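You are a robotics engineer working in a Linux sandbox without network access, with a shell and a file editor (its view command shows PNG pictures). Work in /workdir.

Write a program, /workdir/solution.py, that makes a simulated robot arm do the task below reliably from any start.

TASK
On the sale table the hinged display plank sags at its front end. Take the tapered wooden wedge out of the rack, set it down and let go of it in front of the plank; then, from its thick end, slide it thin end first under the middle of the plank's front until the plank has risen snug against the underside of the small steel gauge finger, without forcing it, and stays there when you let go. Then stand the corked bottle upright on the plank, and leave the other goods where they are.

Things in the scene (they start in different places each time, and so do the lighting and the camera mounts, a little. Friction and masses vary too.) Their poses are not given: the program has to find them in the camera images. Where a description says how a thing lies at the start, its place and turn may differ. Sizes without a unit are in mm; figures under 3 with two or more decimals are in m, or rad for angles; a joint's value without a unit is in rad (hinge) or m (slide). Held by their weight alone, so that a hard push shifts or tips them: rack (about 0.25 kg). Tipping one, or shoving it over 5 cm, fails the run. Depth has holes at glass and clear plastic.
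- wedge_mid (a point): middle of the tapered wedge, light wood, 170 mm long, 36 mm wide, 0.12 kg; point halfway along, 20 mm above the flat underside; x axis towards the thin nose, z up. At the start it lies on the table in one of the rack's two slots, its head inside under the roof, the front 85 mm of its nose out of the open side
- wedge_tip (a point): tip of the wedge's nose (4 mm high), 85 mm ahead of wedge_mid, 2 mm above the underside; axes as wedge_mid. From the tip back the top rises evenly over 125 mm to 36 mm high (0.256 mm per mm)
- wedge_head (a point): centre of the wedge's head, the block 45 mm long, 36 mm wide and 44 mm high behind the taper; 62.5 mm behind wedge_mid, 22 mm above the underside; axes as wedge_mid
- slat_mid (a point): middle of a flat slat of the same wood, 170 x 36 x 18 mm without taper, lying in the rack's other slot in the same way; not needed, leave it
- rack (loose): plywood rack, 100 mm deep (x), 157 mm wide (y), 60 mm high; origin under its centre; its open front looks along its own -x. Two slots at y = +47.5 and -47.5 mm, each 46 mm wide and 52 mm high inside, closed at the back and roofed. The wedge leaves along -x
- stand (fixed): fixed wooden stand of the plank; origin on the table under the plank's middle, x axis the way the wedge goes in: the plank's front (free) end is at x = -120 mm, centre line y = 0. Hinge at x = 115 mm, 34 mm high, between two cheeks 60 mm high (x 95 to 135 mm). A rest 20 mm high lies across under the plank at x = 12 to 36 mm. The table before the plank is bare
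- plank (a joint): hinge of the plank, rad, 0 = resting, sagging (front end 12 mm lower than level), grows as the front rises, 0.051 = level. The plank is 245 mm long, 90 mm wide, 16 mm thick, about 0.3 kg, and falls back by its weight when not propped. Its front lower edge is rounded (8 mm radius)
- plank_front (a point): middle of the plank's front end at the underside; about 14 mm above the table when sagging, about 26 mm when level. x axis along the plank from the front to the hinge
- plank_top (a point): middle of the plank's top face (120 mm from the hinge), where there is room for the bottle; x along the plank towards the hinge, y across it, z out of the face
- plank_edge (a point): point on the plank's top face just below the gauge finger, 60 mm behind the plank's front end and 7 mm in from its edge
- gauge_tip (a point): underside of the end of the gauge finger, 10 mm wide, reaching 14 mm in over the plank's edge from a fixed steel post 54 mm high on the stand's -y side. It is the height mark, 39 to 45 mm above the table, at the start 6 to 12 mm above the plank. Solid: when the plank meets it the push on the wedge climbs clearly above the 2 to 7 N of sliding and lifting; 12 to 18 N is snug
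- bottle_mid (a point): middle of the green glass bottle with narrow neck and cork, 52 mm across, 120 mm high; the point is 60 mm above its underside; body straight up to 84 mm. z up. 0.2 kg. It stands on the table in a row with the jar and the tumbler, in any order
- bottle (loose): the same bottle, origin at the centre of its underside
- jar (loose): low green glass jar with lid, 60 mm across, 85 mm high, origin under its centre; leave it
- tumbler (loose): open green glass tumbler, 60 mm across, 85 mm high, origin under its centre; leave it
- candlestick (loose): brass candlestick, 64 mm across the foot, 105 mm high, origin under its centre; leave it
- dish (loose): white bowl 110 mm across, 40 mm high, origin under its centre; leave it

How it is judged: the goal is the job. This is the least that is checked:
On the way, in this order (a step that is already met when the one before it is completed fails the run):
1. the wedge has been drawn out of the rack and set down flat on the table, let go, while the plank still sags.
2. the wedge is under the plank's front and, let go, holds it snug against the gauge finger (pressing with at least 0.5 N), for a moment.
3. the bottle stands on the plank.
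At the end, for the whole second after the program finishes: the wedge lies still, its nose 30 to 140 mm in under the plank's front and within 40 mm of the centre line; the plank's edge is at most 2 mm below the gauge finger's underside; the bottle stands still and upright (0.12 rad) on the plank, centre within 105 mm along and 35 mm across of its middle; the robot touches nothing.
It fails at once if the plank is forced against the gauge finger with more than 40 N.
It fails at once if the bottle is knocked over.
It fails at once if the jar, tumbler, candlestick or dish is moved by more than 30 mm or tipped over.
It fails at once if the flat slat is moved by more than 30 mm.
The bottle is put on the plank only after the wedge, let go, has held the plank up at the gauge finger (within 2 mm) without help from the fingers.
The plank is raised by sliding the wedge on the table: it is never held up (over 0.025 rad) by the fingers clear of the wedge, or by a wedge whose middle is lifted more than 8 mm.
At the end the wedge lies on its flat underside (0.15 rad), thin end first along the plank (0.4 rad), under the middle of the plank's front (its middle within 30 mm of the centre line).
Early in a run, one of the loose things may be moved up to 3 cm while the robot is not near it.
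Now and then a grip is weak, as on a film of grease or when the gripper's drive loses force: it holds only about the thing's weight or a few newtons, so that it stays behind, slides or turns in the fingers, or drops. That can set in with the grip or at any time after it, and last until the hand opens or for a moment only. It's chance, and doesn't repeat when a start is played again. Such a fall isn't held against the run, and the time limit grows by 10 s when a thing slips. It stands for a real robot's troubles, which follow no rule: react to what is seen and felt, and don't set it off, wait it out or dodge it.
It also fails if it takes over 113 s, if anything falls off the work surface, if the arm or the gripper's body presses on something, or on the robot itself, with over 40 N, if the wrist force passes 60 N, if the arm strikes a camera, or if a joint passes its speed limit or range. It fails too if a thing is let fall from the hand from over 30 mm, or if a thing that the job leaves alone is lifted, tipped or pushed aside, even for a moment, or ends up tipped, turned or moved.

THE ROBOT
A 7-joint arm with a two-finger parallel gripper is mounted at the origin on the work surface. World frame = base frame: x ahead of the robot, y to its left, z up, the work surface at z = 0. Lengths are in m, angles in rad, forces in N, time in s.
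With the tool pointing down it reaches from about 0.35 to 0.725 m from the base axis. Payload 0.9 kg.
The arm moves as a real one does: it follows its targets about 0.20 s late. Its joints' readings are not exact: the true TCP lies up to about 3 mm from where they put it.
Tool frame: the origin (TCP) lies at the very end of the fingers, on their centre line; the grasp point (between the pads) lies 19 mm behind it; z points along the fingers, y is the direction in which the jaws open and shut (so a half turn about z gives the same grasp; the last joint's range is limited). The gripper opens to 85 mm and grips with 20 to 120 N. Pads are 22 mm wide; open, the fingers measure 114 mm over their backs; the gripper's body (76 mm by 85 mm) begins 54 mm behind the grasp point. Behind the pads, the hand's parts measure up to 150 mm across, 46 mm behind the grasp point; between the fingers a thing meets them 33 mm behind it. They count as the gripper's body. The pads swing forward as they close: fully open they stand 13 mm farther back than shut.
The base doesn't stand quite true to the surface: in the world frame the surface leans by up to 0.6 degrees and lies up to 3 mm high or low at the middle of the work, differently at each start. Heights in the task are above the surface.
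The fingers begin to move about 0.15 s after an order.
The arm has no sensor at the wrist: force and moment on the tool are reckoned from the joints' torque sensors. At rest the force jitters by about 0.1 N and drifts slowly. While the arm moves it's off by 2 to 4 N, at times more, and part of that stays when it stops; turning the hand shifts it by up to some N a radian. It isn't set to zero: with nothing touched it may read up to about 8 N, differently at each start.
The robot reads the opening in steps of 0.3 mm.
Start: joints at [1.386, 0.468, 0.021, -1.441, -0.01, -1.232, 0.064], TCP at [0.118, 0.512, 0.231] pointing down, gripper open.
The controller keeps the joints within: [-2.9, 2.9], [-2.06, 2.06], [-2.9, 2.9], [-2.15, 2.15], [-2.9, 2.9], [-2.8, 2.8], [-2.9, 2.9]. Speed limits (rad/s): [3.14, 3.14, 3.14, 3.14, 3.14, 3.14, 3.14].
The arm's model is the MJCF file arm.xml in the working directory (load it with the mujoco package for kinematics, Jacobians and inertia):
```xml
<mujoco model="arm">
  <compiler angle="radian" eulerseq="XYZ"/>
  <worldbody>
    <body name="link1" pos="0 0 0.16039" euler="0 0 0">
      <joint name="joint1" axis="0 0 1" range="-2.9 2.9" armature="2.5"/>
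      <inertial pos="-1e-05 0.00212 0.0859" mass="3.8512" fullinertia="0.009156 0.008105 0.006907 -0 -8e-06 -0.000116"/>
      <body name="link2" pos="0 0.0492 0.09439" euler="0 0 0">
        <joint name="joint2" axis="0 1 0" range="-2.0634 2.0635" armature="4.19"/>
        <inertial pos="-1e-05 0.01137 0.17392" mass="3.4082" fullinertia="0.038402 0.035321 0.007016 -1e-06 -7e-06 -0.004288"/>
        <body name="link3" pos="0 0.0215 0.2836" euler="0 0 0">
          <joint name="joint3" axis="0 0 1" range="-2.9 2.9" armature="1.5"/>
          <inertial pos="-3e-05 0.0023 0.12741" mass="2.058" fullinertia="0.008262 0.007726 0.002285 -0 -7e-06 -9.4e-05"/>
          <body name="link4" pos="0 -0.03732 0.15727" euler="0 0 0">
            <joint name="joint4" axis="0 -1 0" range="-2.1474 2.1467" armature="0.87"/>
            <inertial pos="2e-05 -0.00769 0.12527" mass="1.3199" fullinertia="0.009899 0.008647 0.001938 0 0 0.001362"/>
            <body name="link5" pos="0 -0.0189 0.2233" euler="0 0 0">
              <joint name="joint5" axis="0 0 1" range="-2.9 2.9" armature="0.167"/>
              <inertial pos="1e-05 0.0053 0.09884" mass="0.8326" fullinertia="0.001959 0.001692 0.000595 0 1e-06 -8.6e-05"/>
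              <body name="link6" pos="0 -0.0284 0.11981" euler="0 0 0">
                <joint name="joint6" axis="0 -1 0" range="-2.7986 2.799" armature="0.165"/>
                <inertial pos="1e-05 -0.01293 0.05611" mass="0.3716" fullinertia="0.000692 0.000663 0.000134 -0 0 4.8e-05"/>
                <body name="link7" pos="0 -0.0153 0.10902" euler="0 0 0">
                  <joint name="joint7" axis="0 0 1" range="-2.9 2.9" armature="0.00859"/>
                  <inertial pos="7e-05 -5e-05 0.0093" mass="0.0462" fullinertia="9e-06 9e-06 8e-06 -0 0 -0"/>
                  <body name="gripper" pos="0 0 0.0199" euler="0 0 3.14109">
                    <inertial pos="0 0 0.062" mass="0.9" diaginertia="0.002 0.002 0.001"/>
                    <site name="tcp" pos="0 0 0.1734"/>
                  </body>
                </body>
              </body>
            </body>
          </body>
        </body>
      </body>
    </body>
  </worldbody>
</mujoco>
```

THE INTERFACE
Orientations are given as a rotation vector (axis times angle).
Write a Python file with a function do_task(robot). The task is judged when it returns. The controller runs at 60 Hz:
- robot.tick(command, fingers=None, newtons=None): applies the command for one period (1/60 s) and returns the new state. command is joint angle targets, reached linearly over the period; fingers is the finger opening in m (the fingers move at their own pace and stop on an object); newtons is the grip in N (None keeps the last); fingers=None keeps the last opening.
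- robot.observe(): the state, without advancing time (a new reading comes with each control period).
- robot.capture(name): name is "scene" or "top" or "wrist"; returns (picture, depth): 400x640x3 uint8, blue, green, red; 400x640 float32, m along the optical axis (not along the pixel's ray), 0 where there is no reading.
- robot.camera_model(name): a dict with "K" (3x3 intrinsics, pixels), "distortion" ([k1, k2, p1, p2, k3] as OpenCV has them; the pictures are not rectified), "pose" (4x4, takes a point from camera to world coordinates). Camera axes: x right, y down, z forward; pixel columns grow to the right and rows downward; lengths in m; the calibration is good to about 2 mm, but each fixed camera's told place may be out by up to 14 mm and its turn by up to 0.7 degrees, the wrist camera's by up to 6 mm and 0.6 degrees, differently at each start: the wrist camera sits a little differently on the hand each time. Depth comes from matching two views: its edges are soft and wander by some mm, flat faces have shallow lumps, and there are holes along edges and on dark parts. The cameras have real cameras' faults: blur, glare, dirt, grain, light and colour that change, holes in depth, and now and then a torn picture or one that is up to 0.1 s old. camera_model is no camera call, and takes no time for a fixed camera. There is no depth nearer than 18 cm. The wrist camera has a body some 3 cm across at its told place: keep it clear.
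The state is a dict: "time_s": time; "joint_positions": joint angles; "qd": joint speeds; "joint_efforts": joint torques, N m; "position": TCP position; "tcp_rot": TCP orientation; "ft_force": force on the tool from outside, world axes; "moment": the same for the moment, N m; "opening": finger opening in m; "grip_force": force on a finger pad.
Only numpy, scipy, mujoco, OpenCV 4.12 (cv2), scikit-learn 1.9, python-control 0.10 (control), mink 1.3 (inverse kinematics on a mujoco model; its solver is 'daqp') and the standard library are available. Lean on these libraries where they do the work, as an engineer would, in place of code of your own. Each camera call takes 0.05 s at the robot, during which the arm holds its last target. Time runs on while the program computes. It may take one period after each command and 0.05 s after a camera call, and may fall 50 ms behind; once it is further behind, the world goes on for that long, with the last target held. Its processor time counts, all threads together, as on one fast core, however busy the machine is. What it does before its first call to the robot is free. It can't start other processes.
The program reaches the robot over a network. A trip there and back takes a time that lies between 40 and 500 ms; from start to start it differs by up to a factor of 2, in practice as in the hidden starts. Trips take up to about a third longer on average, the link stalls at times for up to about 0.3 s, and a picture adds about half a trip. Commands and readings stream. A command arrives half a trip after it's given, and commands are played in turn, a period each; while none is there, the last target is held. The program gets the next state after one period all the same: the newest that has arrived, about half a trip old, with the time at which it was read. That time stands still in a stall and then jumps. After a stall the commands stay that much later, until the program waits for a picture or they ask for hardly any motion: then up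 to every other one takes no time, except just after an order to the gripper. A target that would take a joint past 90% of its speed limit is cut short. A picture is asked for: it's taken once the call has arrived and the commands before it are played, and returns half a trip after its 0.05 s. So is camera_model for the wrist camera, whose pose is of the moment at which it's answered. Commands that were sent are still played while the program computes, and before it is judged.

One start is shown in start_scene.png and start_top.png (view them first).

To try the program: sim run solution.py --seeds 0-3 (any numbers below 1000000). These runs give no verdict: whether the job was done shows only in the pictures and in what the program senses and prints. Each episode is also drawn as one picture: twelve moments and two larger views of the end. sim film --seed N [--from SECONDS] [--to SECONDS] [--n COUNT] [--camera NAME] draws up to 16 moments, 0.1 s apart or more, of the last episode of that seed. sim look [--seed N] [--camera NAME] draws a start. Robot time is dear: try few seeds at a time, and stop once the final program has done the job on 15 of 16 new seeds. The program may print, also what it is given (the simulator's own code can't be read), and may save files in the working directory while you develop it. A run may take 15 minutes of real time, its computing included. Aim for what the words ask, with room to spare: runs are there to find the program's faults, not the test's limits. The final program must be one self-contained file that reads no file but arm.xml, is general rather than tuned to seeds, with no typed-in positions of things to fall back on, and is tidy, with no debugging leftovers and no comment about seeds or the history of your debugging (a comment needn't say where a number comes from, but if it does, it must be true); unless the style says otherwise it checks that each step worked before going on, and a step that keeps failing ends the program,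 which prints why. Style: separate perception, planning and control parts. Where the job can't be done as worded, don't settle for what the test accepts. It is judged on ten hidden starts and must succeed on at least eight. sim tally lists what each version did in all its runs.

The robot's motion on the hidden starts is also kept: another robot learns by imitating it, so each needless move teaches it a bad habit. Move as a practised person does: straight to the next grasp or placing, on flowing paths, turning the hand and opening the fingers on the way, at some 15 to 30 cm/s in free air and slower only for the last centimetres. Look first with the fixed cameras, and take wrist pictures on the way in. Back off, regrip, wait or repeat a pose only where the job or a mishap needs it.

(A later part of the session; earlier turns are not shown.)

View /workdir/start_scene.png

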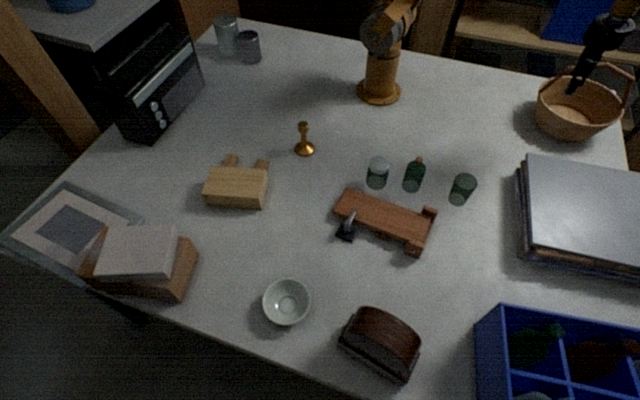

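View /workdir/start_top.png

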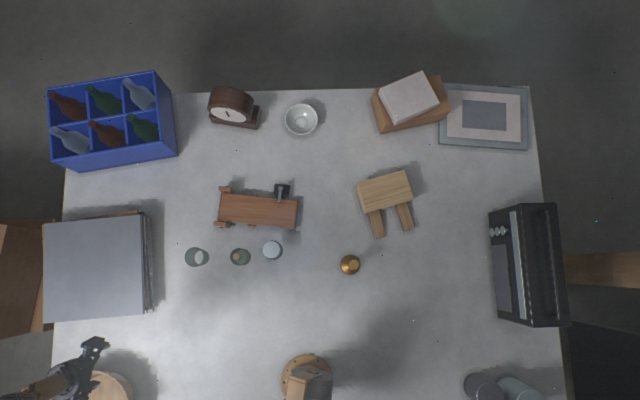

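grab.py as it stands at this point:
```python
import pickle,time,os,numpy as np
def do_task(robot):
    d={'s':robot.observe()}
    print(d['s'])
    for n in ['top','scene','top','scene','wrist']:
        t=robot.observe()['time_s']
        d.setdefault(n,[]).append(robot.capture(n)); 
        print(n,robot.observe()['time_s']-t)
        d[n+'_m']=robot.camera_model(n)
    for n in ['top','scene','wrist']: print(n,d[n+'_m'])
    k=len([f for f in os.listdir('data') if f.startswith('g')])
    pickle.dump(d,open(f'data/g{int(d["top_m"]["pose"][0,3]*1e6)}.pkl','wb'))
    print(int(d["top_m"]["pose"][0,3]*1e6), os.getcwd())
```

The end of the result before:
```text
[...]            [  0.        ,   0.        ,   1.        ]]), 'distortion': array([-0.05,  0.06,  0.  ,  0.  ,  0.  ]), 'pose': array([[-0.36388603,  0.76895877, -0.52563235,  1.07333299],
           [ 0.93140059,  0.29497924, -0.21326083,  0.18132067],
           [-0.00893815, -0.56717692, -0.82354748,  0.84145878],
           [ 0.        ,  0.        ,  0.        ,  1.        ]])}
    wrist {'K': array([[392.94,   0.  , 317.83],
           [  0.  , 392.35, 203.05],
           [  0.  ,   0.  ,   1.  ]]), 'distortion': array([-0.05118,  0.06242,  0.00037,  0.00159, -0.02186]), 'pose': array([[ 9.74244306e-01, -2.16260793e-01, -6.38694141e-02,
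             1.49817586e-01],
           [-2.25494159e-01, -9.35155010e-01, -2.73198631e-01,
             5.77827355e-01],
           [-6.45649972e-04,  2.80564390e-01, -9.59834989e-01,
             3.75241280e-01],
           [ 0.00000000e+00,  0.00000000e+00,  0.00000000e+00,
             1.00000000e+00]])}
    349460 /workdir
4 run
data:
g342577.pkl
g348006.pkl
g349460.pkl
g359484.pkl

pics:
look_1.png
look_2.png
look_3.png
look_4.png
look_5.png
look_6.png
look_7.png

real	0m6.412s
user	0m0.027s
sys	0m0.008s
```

```bash
cd /workdir; cd data; mv g359484.pkl s0.pkl; mv g342577.pkl s1.pkl; mv g348006.pkl s2.pkl; mv g349460.pkl s3.pkl; cd ..
cat > v.py <<'E'
import pickle,cv2,numpy as np
def cloud(dep,m):
    u,v=np.meshgrid(np.arange(640),np.arange(400))
    p=cv2.undistortPoints(np.stack([u,v],-1).reshape(-1,1,2).astype(np.float64),m['K'],m['distortion']).reshape(400,640,2)
    P=np.dstack([p*dep[...,None],dep]); return P@m['pose'][:3,:3].T+m['pose'][:3,3]
def hm(dep,m,lo=-.02,hi=.13):
    z=cloud(dep,m)[...,2]
    c=cv2.applyColorMap(np.clip((z-lo)/(hi-lo)*255,0,255).astype(np.uint8),cv2.COLORMAP_TURBO); c[dep==0]=0; return c
if __name__=='__main__':
  rows=[]
  for s in [0,3]:
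    d=pickle.load(open(f'data/s{s}.pkl','rb'))
    for n,sl in [('top',np.s_[140:310,170:470]),('scene',np.s_[100:270,180:480])]:
        im,dep=d[n][0]
        rows.append(cv2.resize(np.hstack([im[sl],hm(dep,d[n+'_m'])[sl]]),None,fx=2.5,fy=2.5,interpolation=cv2.INTER_CUBIC))
  cv2.imwrite('m.png',np.vstack(rows))
E
python v.py
python -c "
import pickle,numpy as np
from scipy.spatial.transform import Rotation as R
d=pickle.load(open('data/s0.pkl','rb'));s=d['s']
T=np.eye(4);T[:3,:3]=R.from_rotvec(s['tcp_rot']).as_matrix();T[:3,3]=s['position']
print(T.round(3));print((np.linalg.inv(T)@d['wrist_m']['pose']).round(4))"
```

View /workdir/m.png

```text
[[ 0.225  0.974 -0.     0.118]
 [ 0.974 -0.225 -0.001  0.511]
 [-0.001 -0.    -1.     0.231]
 [ 0.     0.     0.     1.   ]]
[[-7.000e-04 -9.600e-01 -2.798e-01  7.170e-02]
 [ 1.000e+00 -5.000e-04 -7.000e-04  1.610e-02]
 [ 5.000e-04 -2.798e-01  9.600e-01 -1.444e-01]
 [ 0.000e+00  0.000e+00  0.000e+00  1.000e+00]]
```

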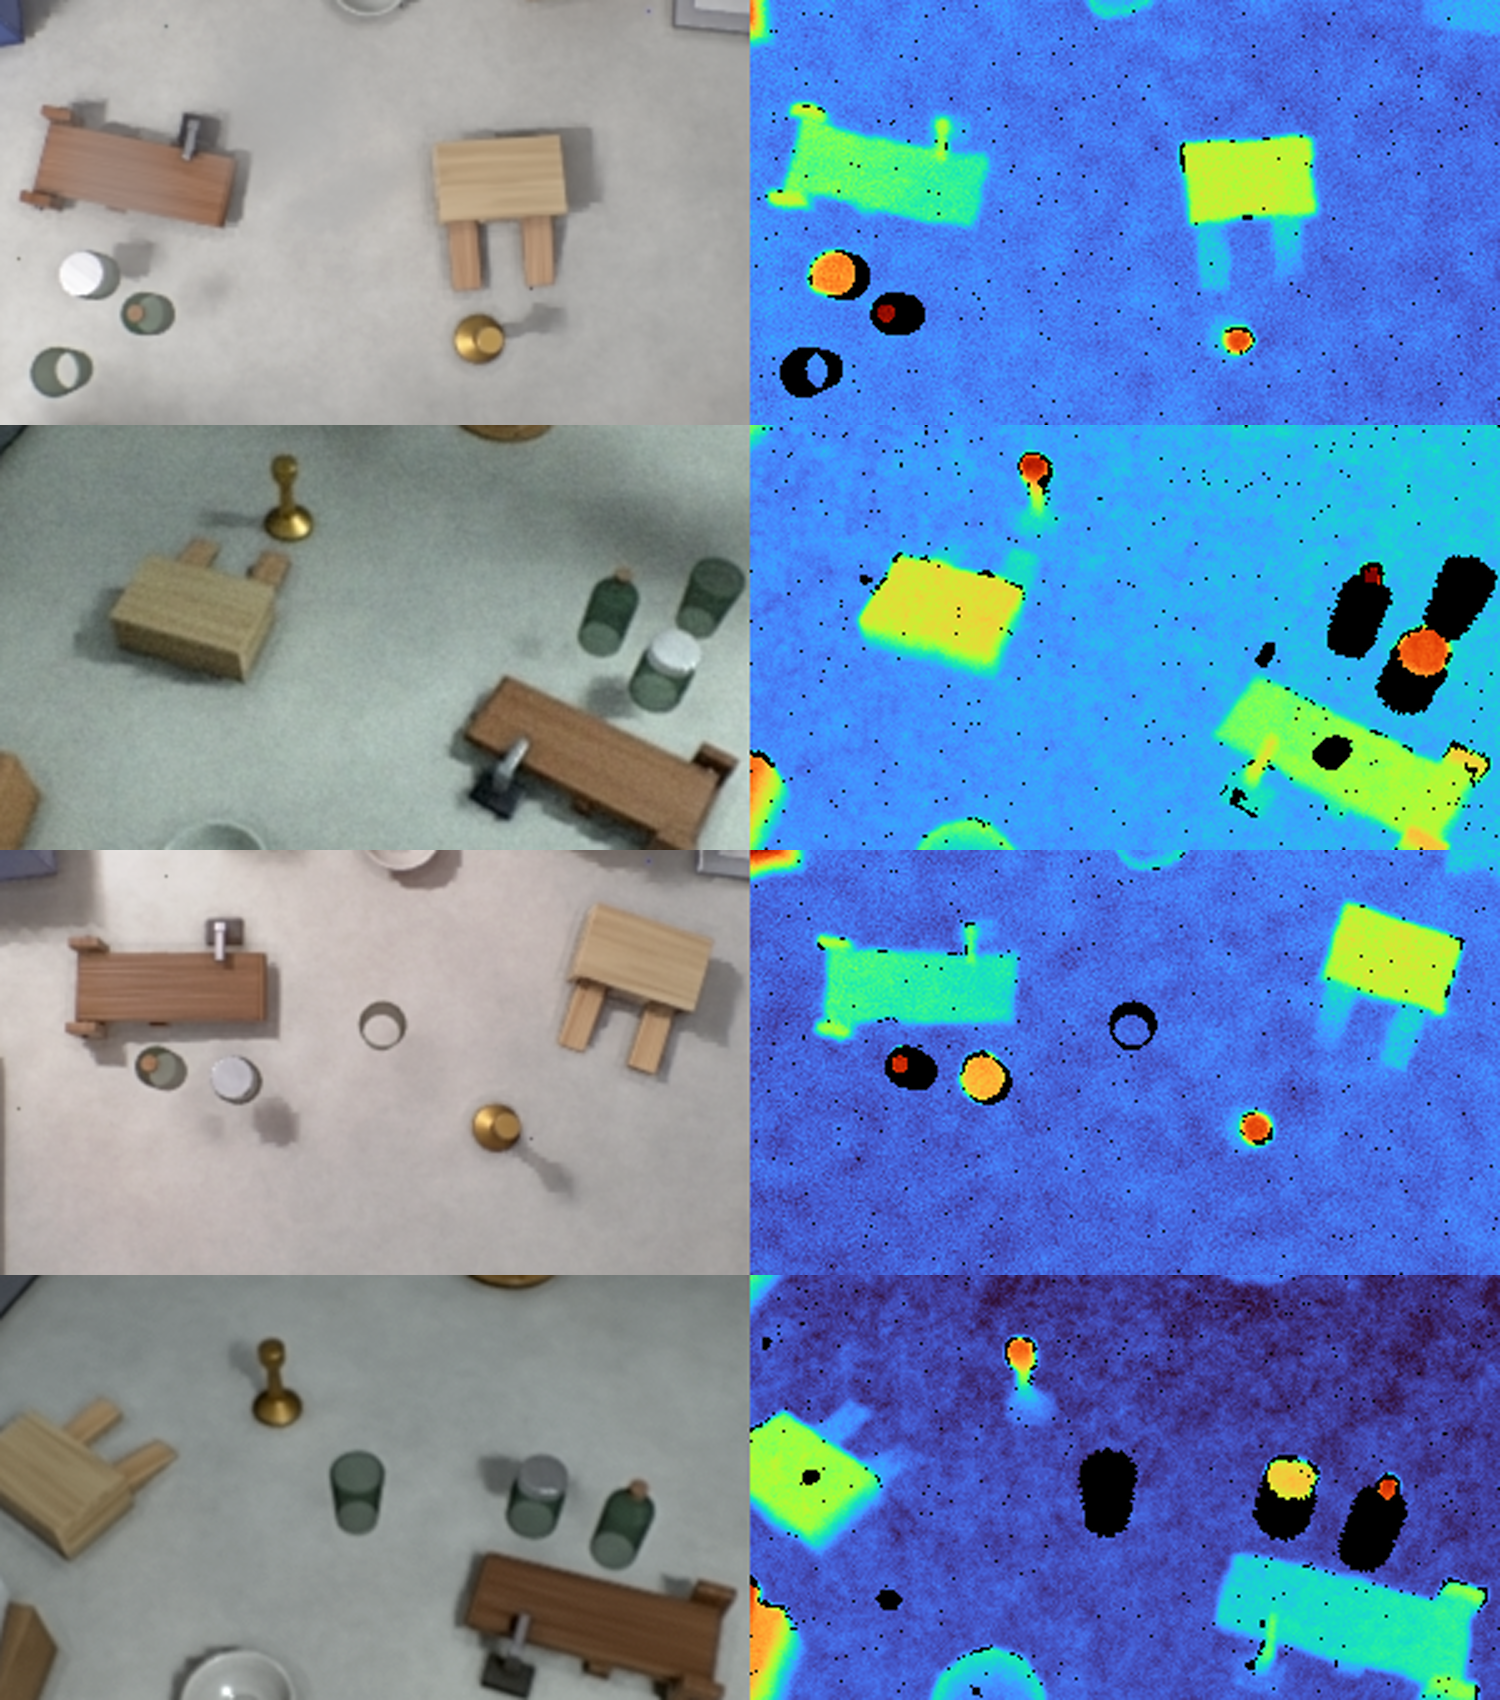

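```bash
cd /workdir; rm pics/look*; for s in $(seq 10 49); do sim look --seed $s --camera top >/dev/null; done; ls pics | head -3; python -c "
import cv2,numpy as np,glob,re
f=sorted(glob.glob('pics/look_*.png'),key=lambda s:int(re.findall(r'\d+',s)[0]))
im=[cv2.putText(cv2.resize(cv2.imread(x)[110:330,150:480],None,fx=1.15,fy=1.15),str(10+i),(5,20),0,.7,(0,0,255),2) for i,x in enumerate(f)]
cv2.imwrite('m.png',np.vstack([np.hstack(im[i:i+5]) for i in range(0,40,5)]))"
```

View /workdir/m.png

```text
look_10.png
look_11.png
look_12.png
```

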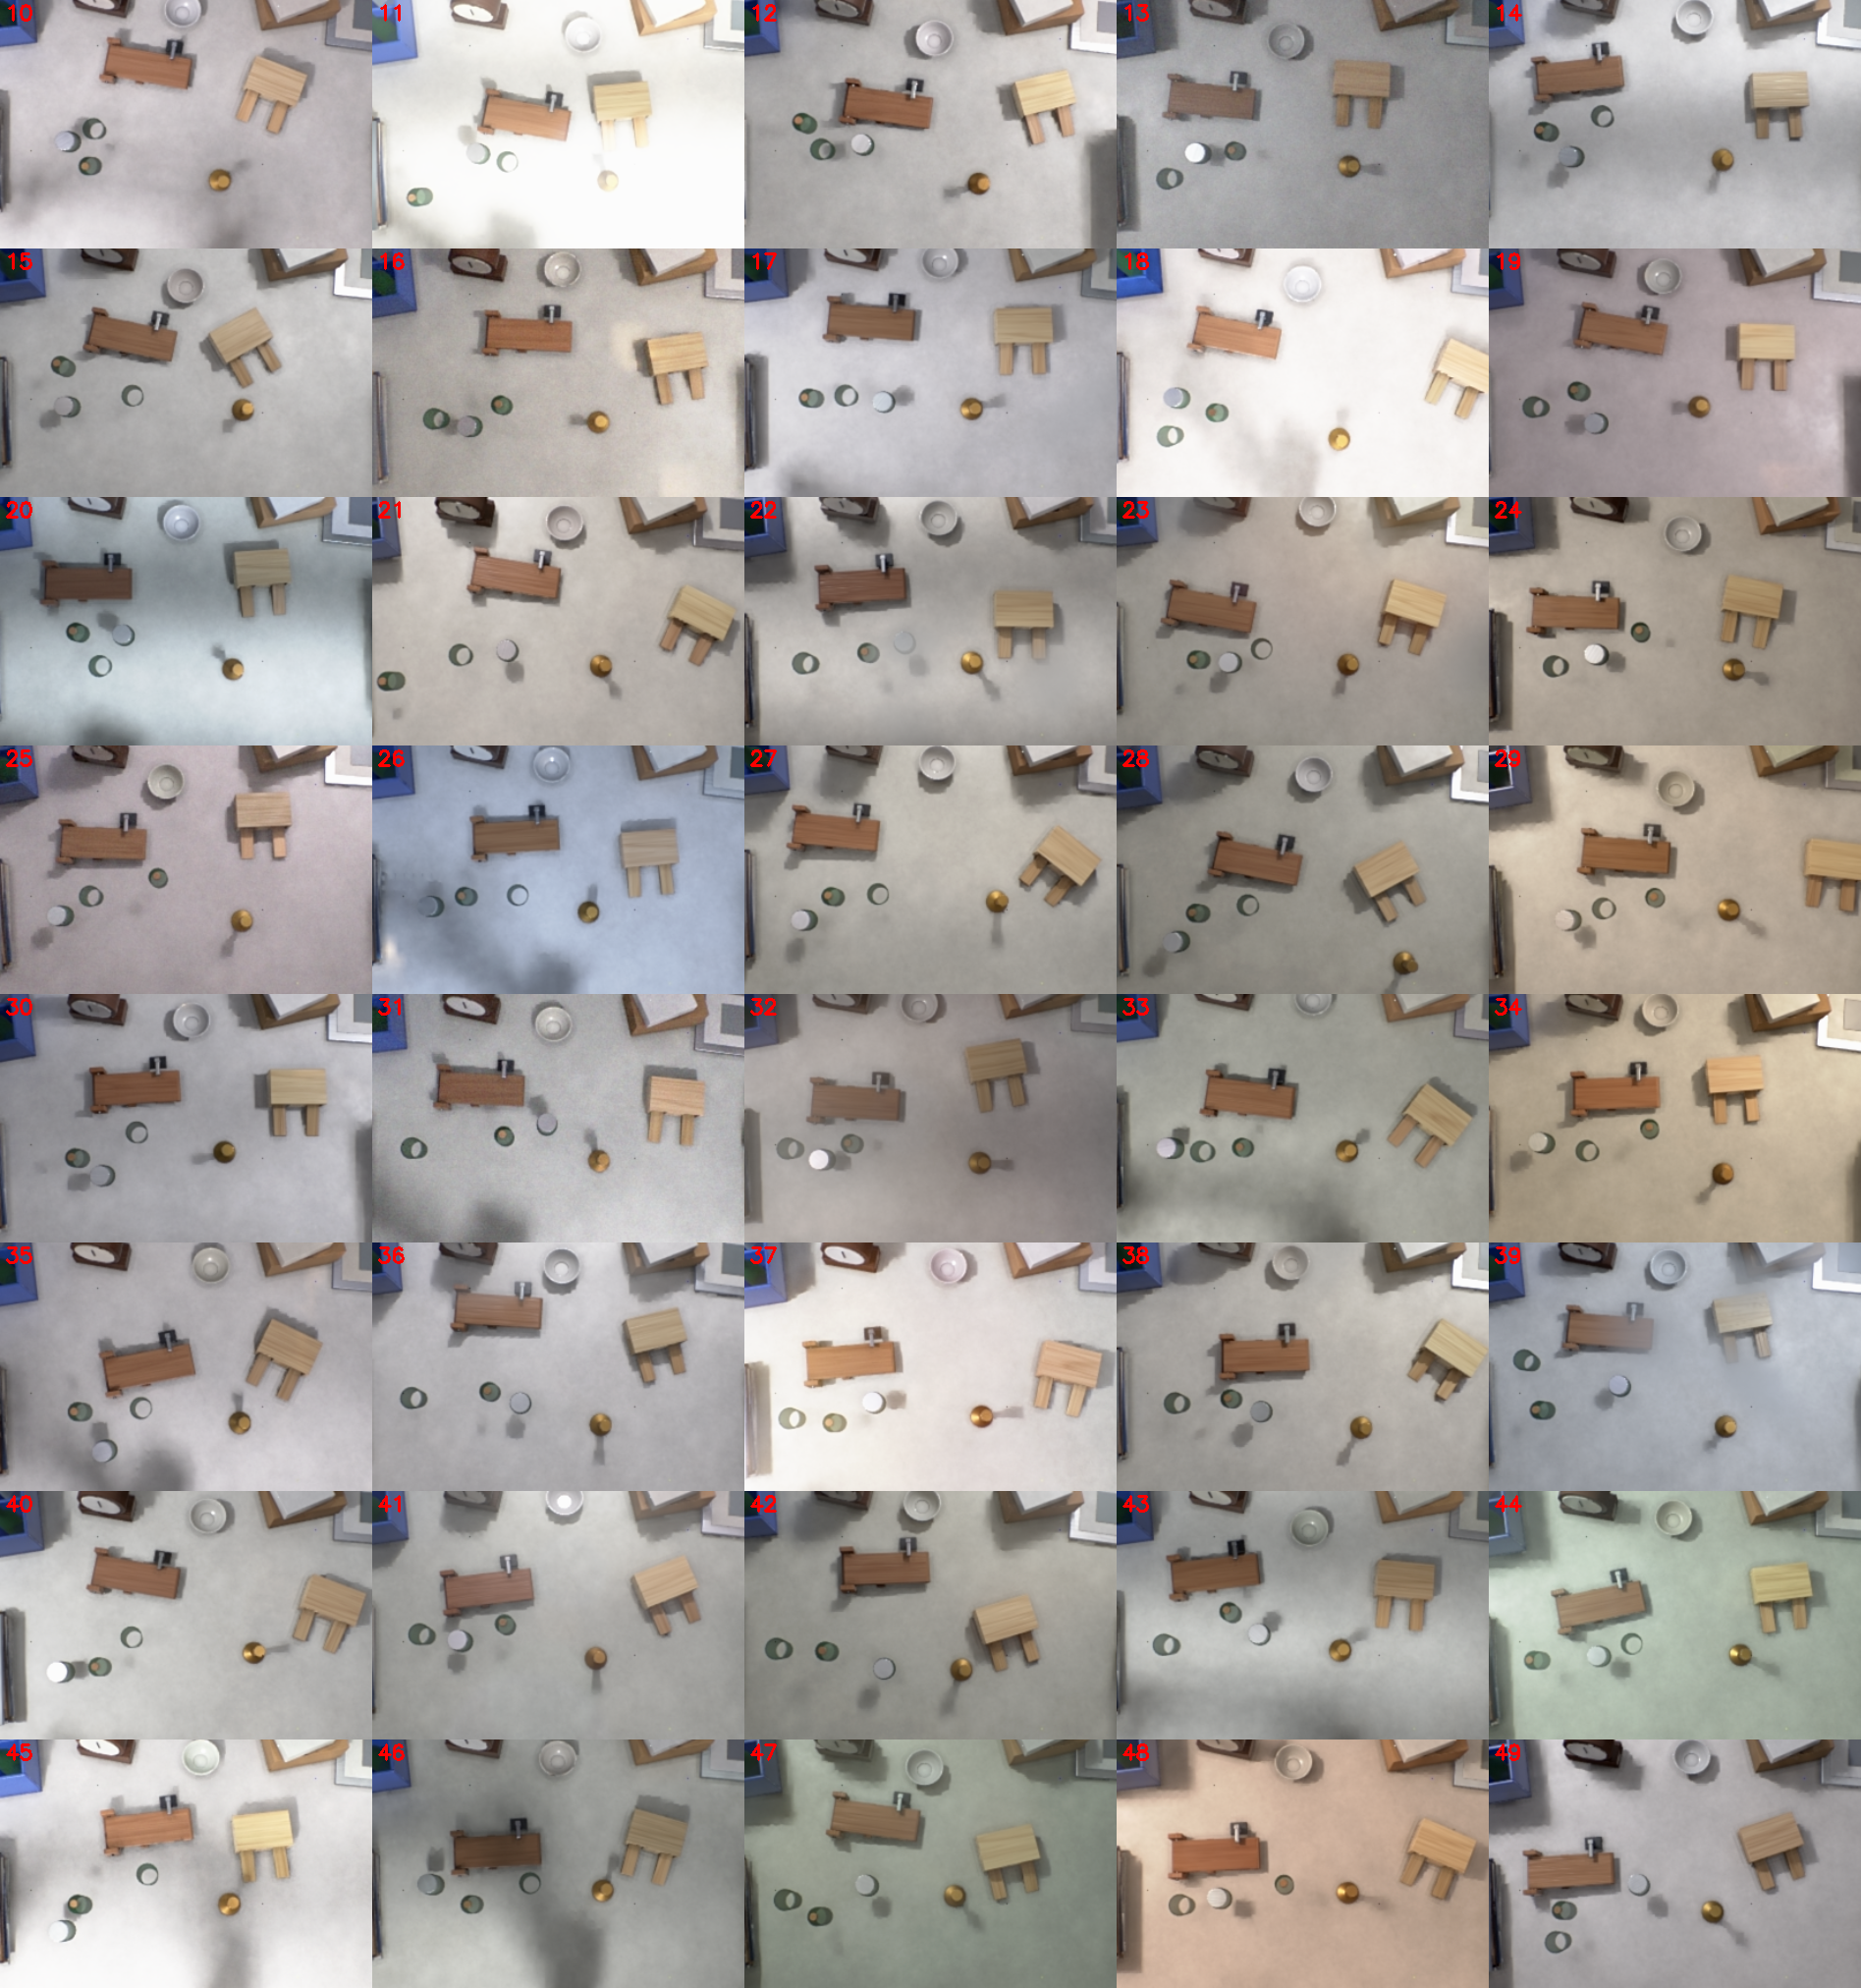

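```bash
cd /workdir; cat > grab.py <<'E'
import pickle
def do_task(robot):
    d={'s':robot.observe()}
    for n in ['top','scene','wrist']:
        d[n]=[robot.capture(n)]
        d[n+'_m']=robot.camera_model(n)
    pickle.dump(d,open('data/last.pkl','wb'))
E
for s in 10 11 15 21 24 27 31 34 39 42 45 46 49 18; do sim run grab.py --seeds $s | head -1; mv data/last.pkl data/s$s.pkl; done
python -c "
import pickle,cv2,numpy as np
im=[pickle.load(open(f'data/s{s}.pkl','rb'))['wrist'][0][0][250:] for s in [0,1,2,3,10,11,15,21,24,27,31,34,39,42,45,46,49,18]]
cv2.imwrite('m.png',np.vstack([np.hstack(im[i:i+3]) for i in range(0,18,3)]))"
```

View /workdir/m.png

```text
seed 10: ran (2.42 s)
seed 11: ran (2.22 s)
seed 15: ran (2.29 s)
seed 21: ran (2.38 s)
seed 24: ran (2.21 s)
seed 27: ran (2.59 s)
seed 31: ran (2.66 s)
seed 34: ran (2.5 s)
seed 39: ran (2.23 s)
seed 42: ran (2.18 s)
seed 45: ran (2.41 s)
seed 46: ran (2.32 s)
seed 49: ran (2.53 s)
seed 18: ran (2.33 s)
```

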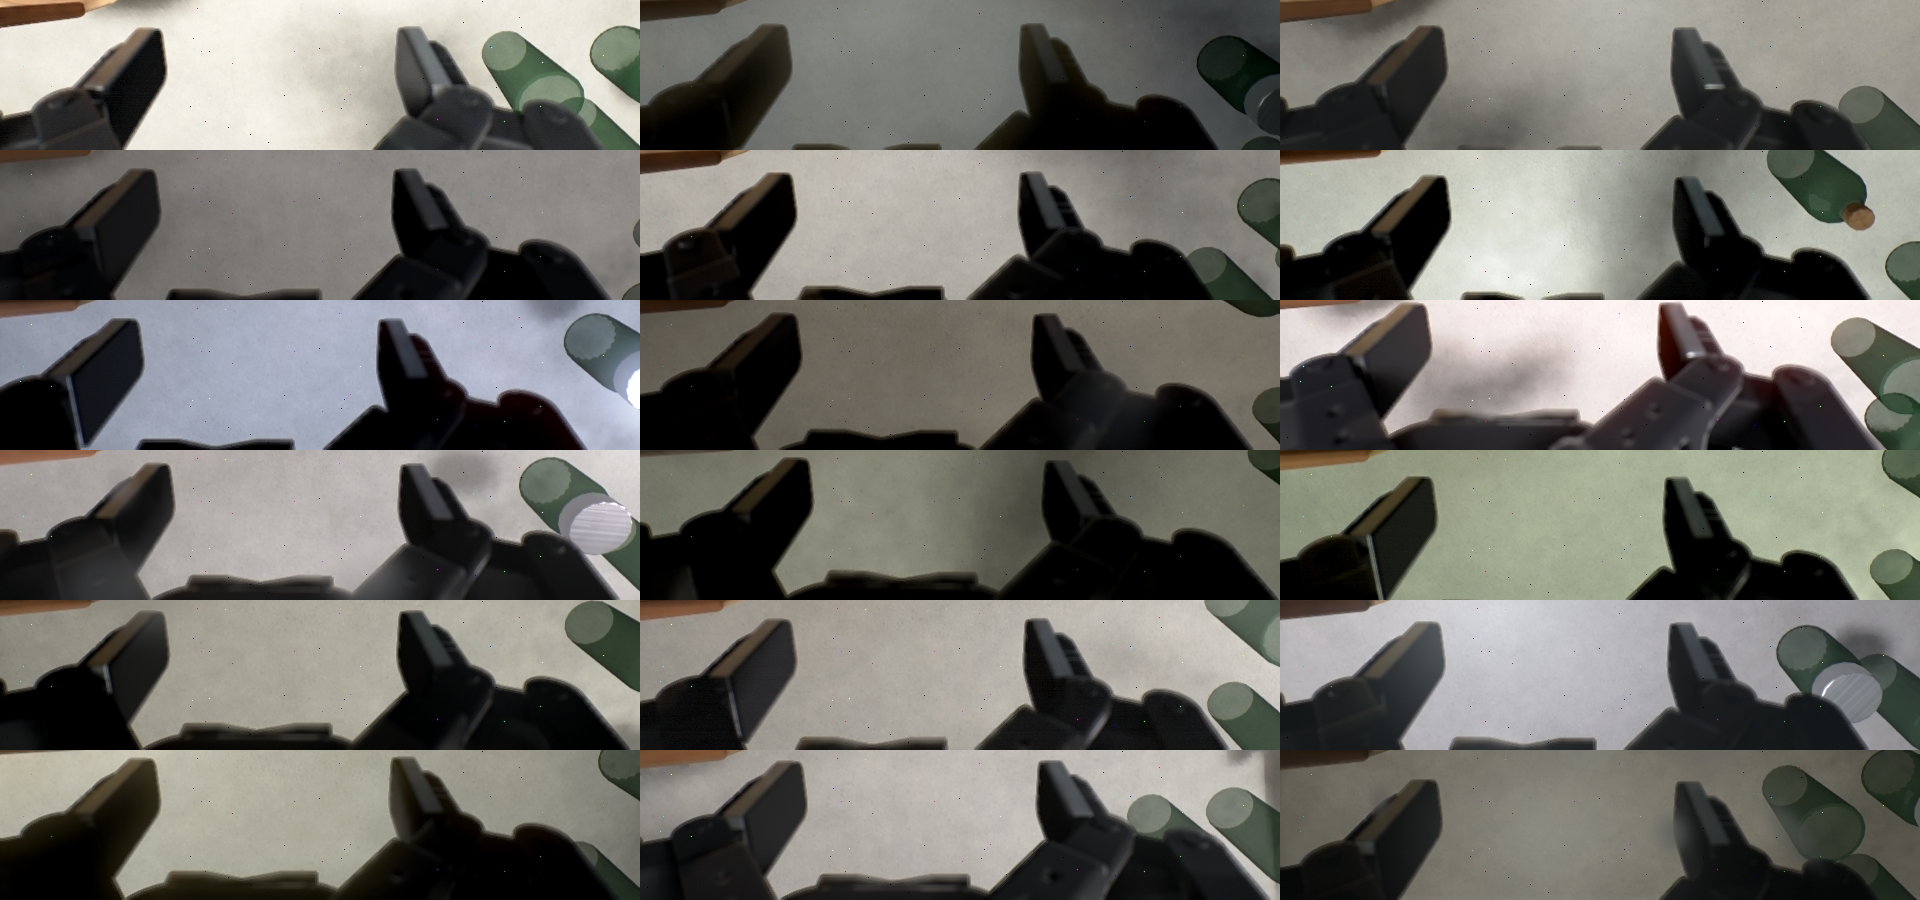

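```bash
cd /workdir; cat > t1.py <<'E'
import pickle,cv2,numpy as np,glob
from v import *
def fingers(im):
    g=cv2.GaussianBlur(cv2.medianBlur(im,3).astype(np.float32).mean(2),(0,0),1.0)
    gx=cv2.Sobel(g,cv2.CV_32F,1,0); gy=cv2.Sobel(g,cv2.CV_32F,0,1)
    def peak(p):
        i=int(np.argmax(p[1:-1]))+1
        return i+0.5*(p[i-1]-p[i+1])/(p[i-1]-2*p[i]+p[i+1])
    ul=130+peak(gx[292:312,130:195].mean(0)); ur=360+peak(-gx[292:312,360:425].mean(0))
    a,b=int(ul),int(ur)
    vl=235+peak(-gy[235:300,a-24:a-10].mean(1)); vr=235+peak(-gy[235:300,b+6:b+20].mean(1))
    v=int((vl+vr)/2)
    ul=130+peak(gx[v+28:v+42,130:195].mean(0)); ur=360+peak(-gx[v+28:v+42,360:425].mean(0))
    return ul,ur,vl,vr
R=[]
for f in sorted(glob.glob('data/s*.pkl')):
    d=pickle.load(open(f,'rb')); r=fingers(d['wrist'][0][0]);R.append(r)
    P=cloud(d['wrist'][0][1],d['wrist_m'])[220:330,230:330].reshape(-1,3); P=P[P[:,2]<.05]
    print(f,np.round(r,1),round(r[1]-r[0],1),np.median(P[:,2]).round(4))
R=np.array(R);print(R.mean(0),R.std(0))
d=pickle.load(open('data/s11.pkl','rb'))
a=cv2.resize(d['wrist'][0][0][240:400,60:600],None,fx=3,fy=3)
b=cv2.resize(hm(d['wrist'][0][1],d['wrist_m'],-.01,.13)[240:400,60:600],None,fx=3,fy=3)
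cv2.imwrite('m.png',np.vstack([a,b]))
E
python t1.py
```

View /workdir/m.png

```text
data/s0.pkl [165.1 395.  277.5 276.4] 229.8 0.0096
data/s1.pkl [150.9 378.7 273.9 273.3] 227.8 0.0067
data/s10.pkl [155.5 378.  272.3 271.6] 222.6 0.0064
data/s11.pkl [169.8 392.5 275.2 276.8] 222.7 -0.0047
data/s15.pkl [142.4 376.8 268.3 268.8] 234.4 0.007
data/s18.pkl [161.2 393.3 279.1 281.1] 232.2 0.0052
data/s2.pkl [166.4 390.8 275.3 277.2] 224.4 0.0019
data/s21.pkl [160.3 391.3 262.9 263.4] 231.0 0.0069
data/s24.pkl [150.2 377.5 253.1 252.3] 227.3 0.0015
data/s27.pkl [173.5 398.3 263.2 263.6] 224.8 0.0002
data/s3.pkl [159.2 391.6 268.6 268.6] 232.4 -0.0015
data/s31.pkl [171.8 402.2 257.3 260.2] 230.3 0.0013
data/s34.pkl [155.9 383.3 276.2 277.3] 227.3 0.0006
data/s39.pkl [167.9 397.1 260.9 260.8] 229.2 0.0027
data/s42.pkl [155.1 383.3 268.8 268.4] 228.3 0.0076
data/s45.pkl [163.9 387.4 271.2 272.6] 223.6 0.0039
data/s46.pkl [158.9 389.1 258.1 256.8] 230.2 -0.0023
data/s49.pkl [165.7 396.3 260.9 260.3] 230.6 0.0074
[160.7633  389.03503 267.94833 268.30566] [7.948072  7.5865693 7.5844517 7.9395747]
```

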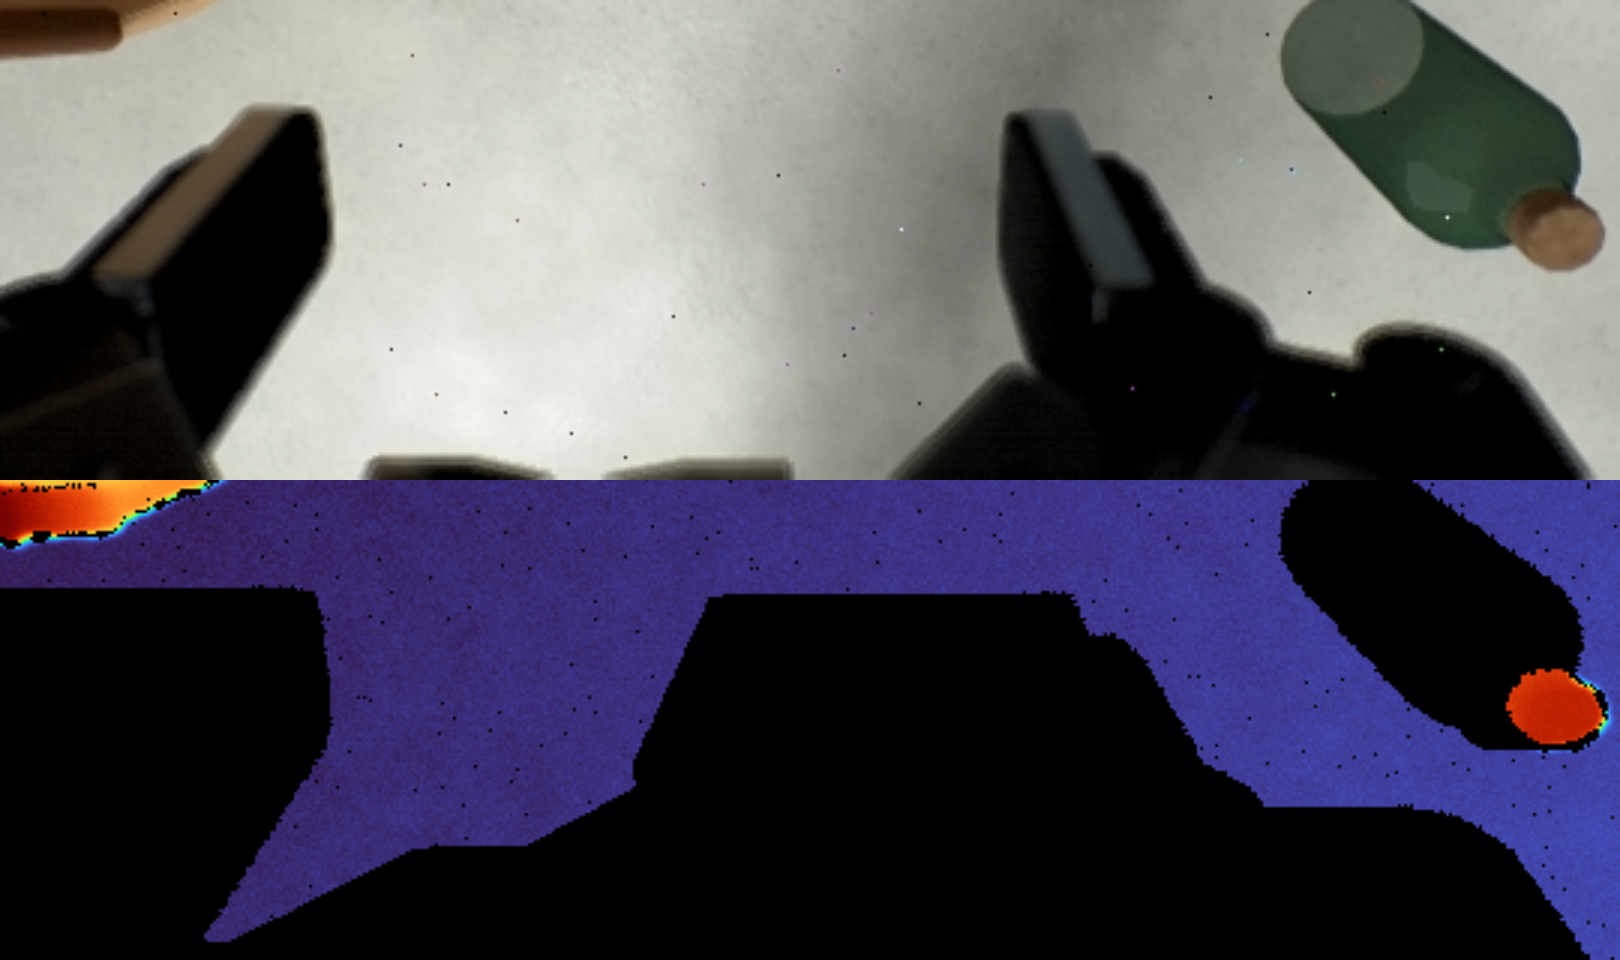

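```bash
cd /workdir; cat > grab2.py <<'E'
import pickle,cv2,numpy as np,mujoco,mink
from scipy.spatial.transform import Rotation as Rot
def cloud(dep,m):
    u,v=np.meshgrid(np.arange(0,640,2),np.arange(0,400,2)); dep=dep[::2,::2]
    p=cv2.undistortPoints(np.stack([u,v],-1).reshape(-1,1,2).astype(np.float64),m['K'],m['distortion']).reshape(200,320,2)
    P=np.dstack([p*dep[...,None],dep]); return P@m['pose'][:3,:3].T+m['pose'][:3,3]
def rough(dep,m):
    P=cloud(dep,m); ok=(dep[::2,::2]>0)&(P[...,0]>.25)&(P[...,0]<.76)&(abs(P[...,1]+.05)<.47)
    Q=P[ok];A=np.c_[Q[:,:2],np.ones(len(Q))];c=np.array([0,0,np.median(Q[:,2])])
    for t in [.02,.008,.005]:
        k=abs(Q[:,2]-A@c)<t;c=np.linalg.lstsq(A[k],Q[k,2],rcond=None)[0]
    h=P[...,2]-P[...,:2]@c[:2]-c[2]
    out=[]
    for lo,hi,sz in [(.022,.05,(.09,.245)),(.048,.07,(.1,.157)),(.108,.135,(.015,.015))]:
        n,l=cv2.connectedComponents((ok&(h>lo)&(h<hi)).astype(np.uint8)); b=[]
        for i in range(1,n):
            p=P[l==i][:,:2].astype(np.float32)
            if len(p)<3: continue
            r=cv2.minAreaRect(p); 
            if lo>.1 and r[0][1]<-.03: continue
            b.append((np.abs(np.sort(r[1])-sz).sum()-len(p)*1e-4,r))
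        out.append(np.array(min(b)[1][0]))
    return out
def do_task(robot):
    model=mujoco.MjModel.from_xml_path('arm.xml'); cfg=mink.Configuration(model)
    s=robot.observe(); q=s['joint_positions'].copy(); cfg.update(q)
    task=mink.FrameTask('tcp','site',1.,.3); post=mink.PostureTask(model,cost=np.array([0,0,.02,0,0,0,0])); post.set_target(np.zeros(7))
    log=[];D={'looks':[],'log':log}
    def look(names):
        for n in names:
            c=robot.capture(n); D['looks'].append((n,c,robot.camera_model(n) if n!='wrist' or not D['looks'] else None,robot.observe()))
    look(['wrist','top','scene'])
    st,rk,bo=rough(D['looks'][1][1][1],D['looks'][1][2]); print(st,rk,bo)
    Rm=Rot.from_rotvec(s['tcp_rot']).as_matrix()
    cur=[np.r_[s['position'],np.arctan2(Rm[1,0],Rm[0,0])]]
    def go(p,T):
        a=cur[0];n=int(T*60)
        for i in range(1,n+25):
            t=min(i/n,1);x=a+(p-a)*(10*t**3-15*t**4+6*t**5)
            task.set_target(mink.SE3.from_rotation_and_translation(mink.SO3.from_matrix(Rot.from_euler('z',x[3]).as_matrix()@np.diag([1,-1,-1])),x[:3]))
            for _ in range(2): cfg.integrate_inplace(mink.solve_ik(cfg,[task,post],1.,'daqp',damping=1e-5),1.)
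            log.append((x,cfg.q.copy(),robot.tick(cfg.q)))
        cur[0]=p
    go(np.r_[st[0]-.09,st[1]-.04,.24,0],2.5); look(['wrist','scene'])
    go(np.r_[rk[0]-.07,rk[1],.17,0],2.); look(['wrist','scene'])
    go(np.r_[bo[0],bo[1]+.03,.22,-1.3],2.5); look(['wrist'])
    go(np.r_[bo[0],bo[1]-.03,.22,1.84],2.); look(['wrist','scene'])
    pickle.dump(D,open('data/last.pkl','wb'))
E
for s in 0 11 24 45 49; do sim run grab2.py --seeds $s ; mv data/last.pkl data/w$s.pkl; done
cat > t2.py <<'E'
import pickle,cv2,numpy as np
from v import *
from scipy.spatial.transform import Rotation as R
def T(s):
    T=np.eye(4);T[:3,:3]=R.from_rotvec(s['tcp_rot']).as_matrix();T[:3,3]=s['position'];return T
for s in [0,11]:
    D=pickle.load(open(f'data/w{s}.pkl','rb'));L=[l for l in D['looks'] if l[0]=='wrist']
    X=np.linalg.inv(T(L[0][3]))@L[0][2]['pose']; rows=[]
    for n,(im,dep),m,st in L[1:4]:
        m=dict(L[0][2],pose=T(st)@X); rows.append(np.hstack([im,hm(dep,m,-.01,.08)]))
    cv2.imwrite(f'm{s}.png',np.vstack(rows))
E
python t2.py
```

View /workdir/m0.png

View /workdir/m11.png

```text
seed 0: ran (14.96 s)
  peaks (forces smoothed over 0.04 s; joint_speed as a share of its limit): {'wrist_N': 0.57, 'joint_speed': 0.86}
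  printed:
    [0.56361085 0.26086101] [ 0.54103577 -0.20979482] [0.37486085 0.22746022]
seed 0 drawn, picture: /workdir/pics/film_19_0.png
1 run
seed 11: ran (14.84 s, 0.07 s of it while the program computed)
  peaks (forces smoothed over 0.04 s; joint_speed as a share of its limit): {'wrist_N': 0.56, 'joint_speed': 0.86}
  printed:
    [0.52684277 0.08289148] [ 0.55940062 -0.20199263] [0.29140121 0.36907867]
seed 11 drawn, picture: /workdir/pics/film_20_11.png
1 run
seed 24: ran (14.67 s, 0.06 s of it while the program computed)
  peaks (forces smoothed over 0.04 s; joint_speed as a share of its limit): {'wrist_N': 0.64, 'joint_speed': 0.86}
  printed:
    [0.52582663 0.29519808] [ 0.5746091  -0.21425806] [0.46170661 0.09976904]
seed 24 drawn, picture: /workdir/pics/film_21_24.png
1 run
seed 45: ran (15.17 s, 0.05 s of it while the program computed)
  peaks (forces smoothed over 0.04 s; joint_speed as a share of its limit): {'wrist_N': 1.04, 'joint_speed': 0.86}
  printed:
    [0.63218296 0.08730198] [ 0.60590774 -0.24025235] [0.39835423 0.26504767]
seed 45 drawn, picture: /workdir/pics/film_22_45.png
1 run
seed 49: ran (15.55 s, 0.05 s of it while the program computed)
  peaks (forces smoothed over 0.04 s; joint_speed as a share of its limit): {'wrist_N': 1.28, 'joint_speed': 0.86}
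  printed:
    [0.51253885 0.28821838] [ 0.57754523 -0.2920365 ] [0.38487041 0.29026991]
seed 49 drawn, picture: /workdir/pics/film_23_49.png
1 run
```

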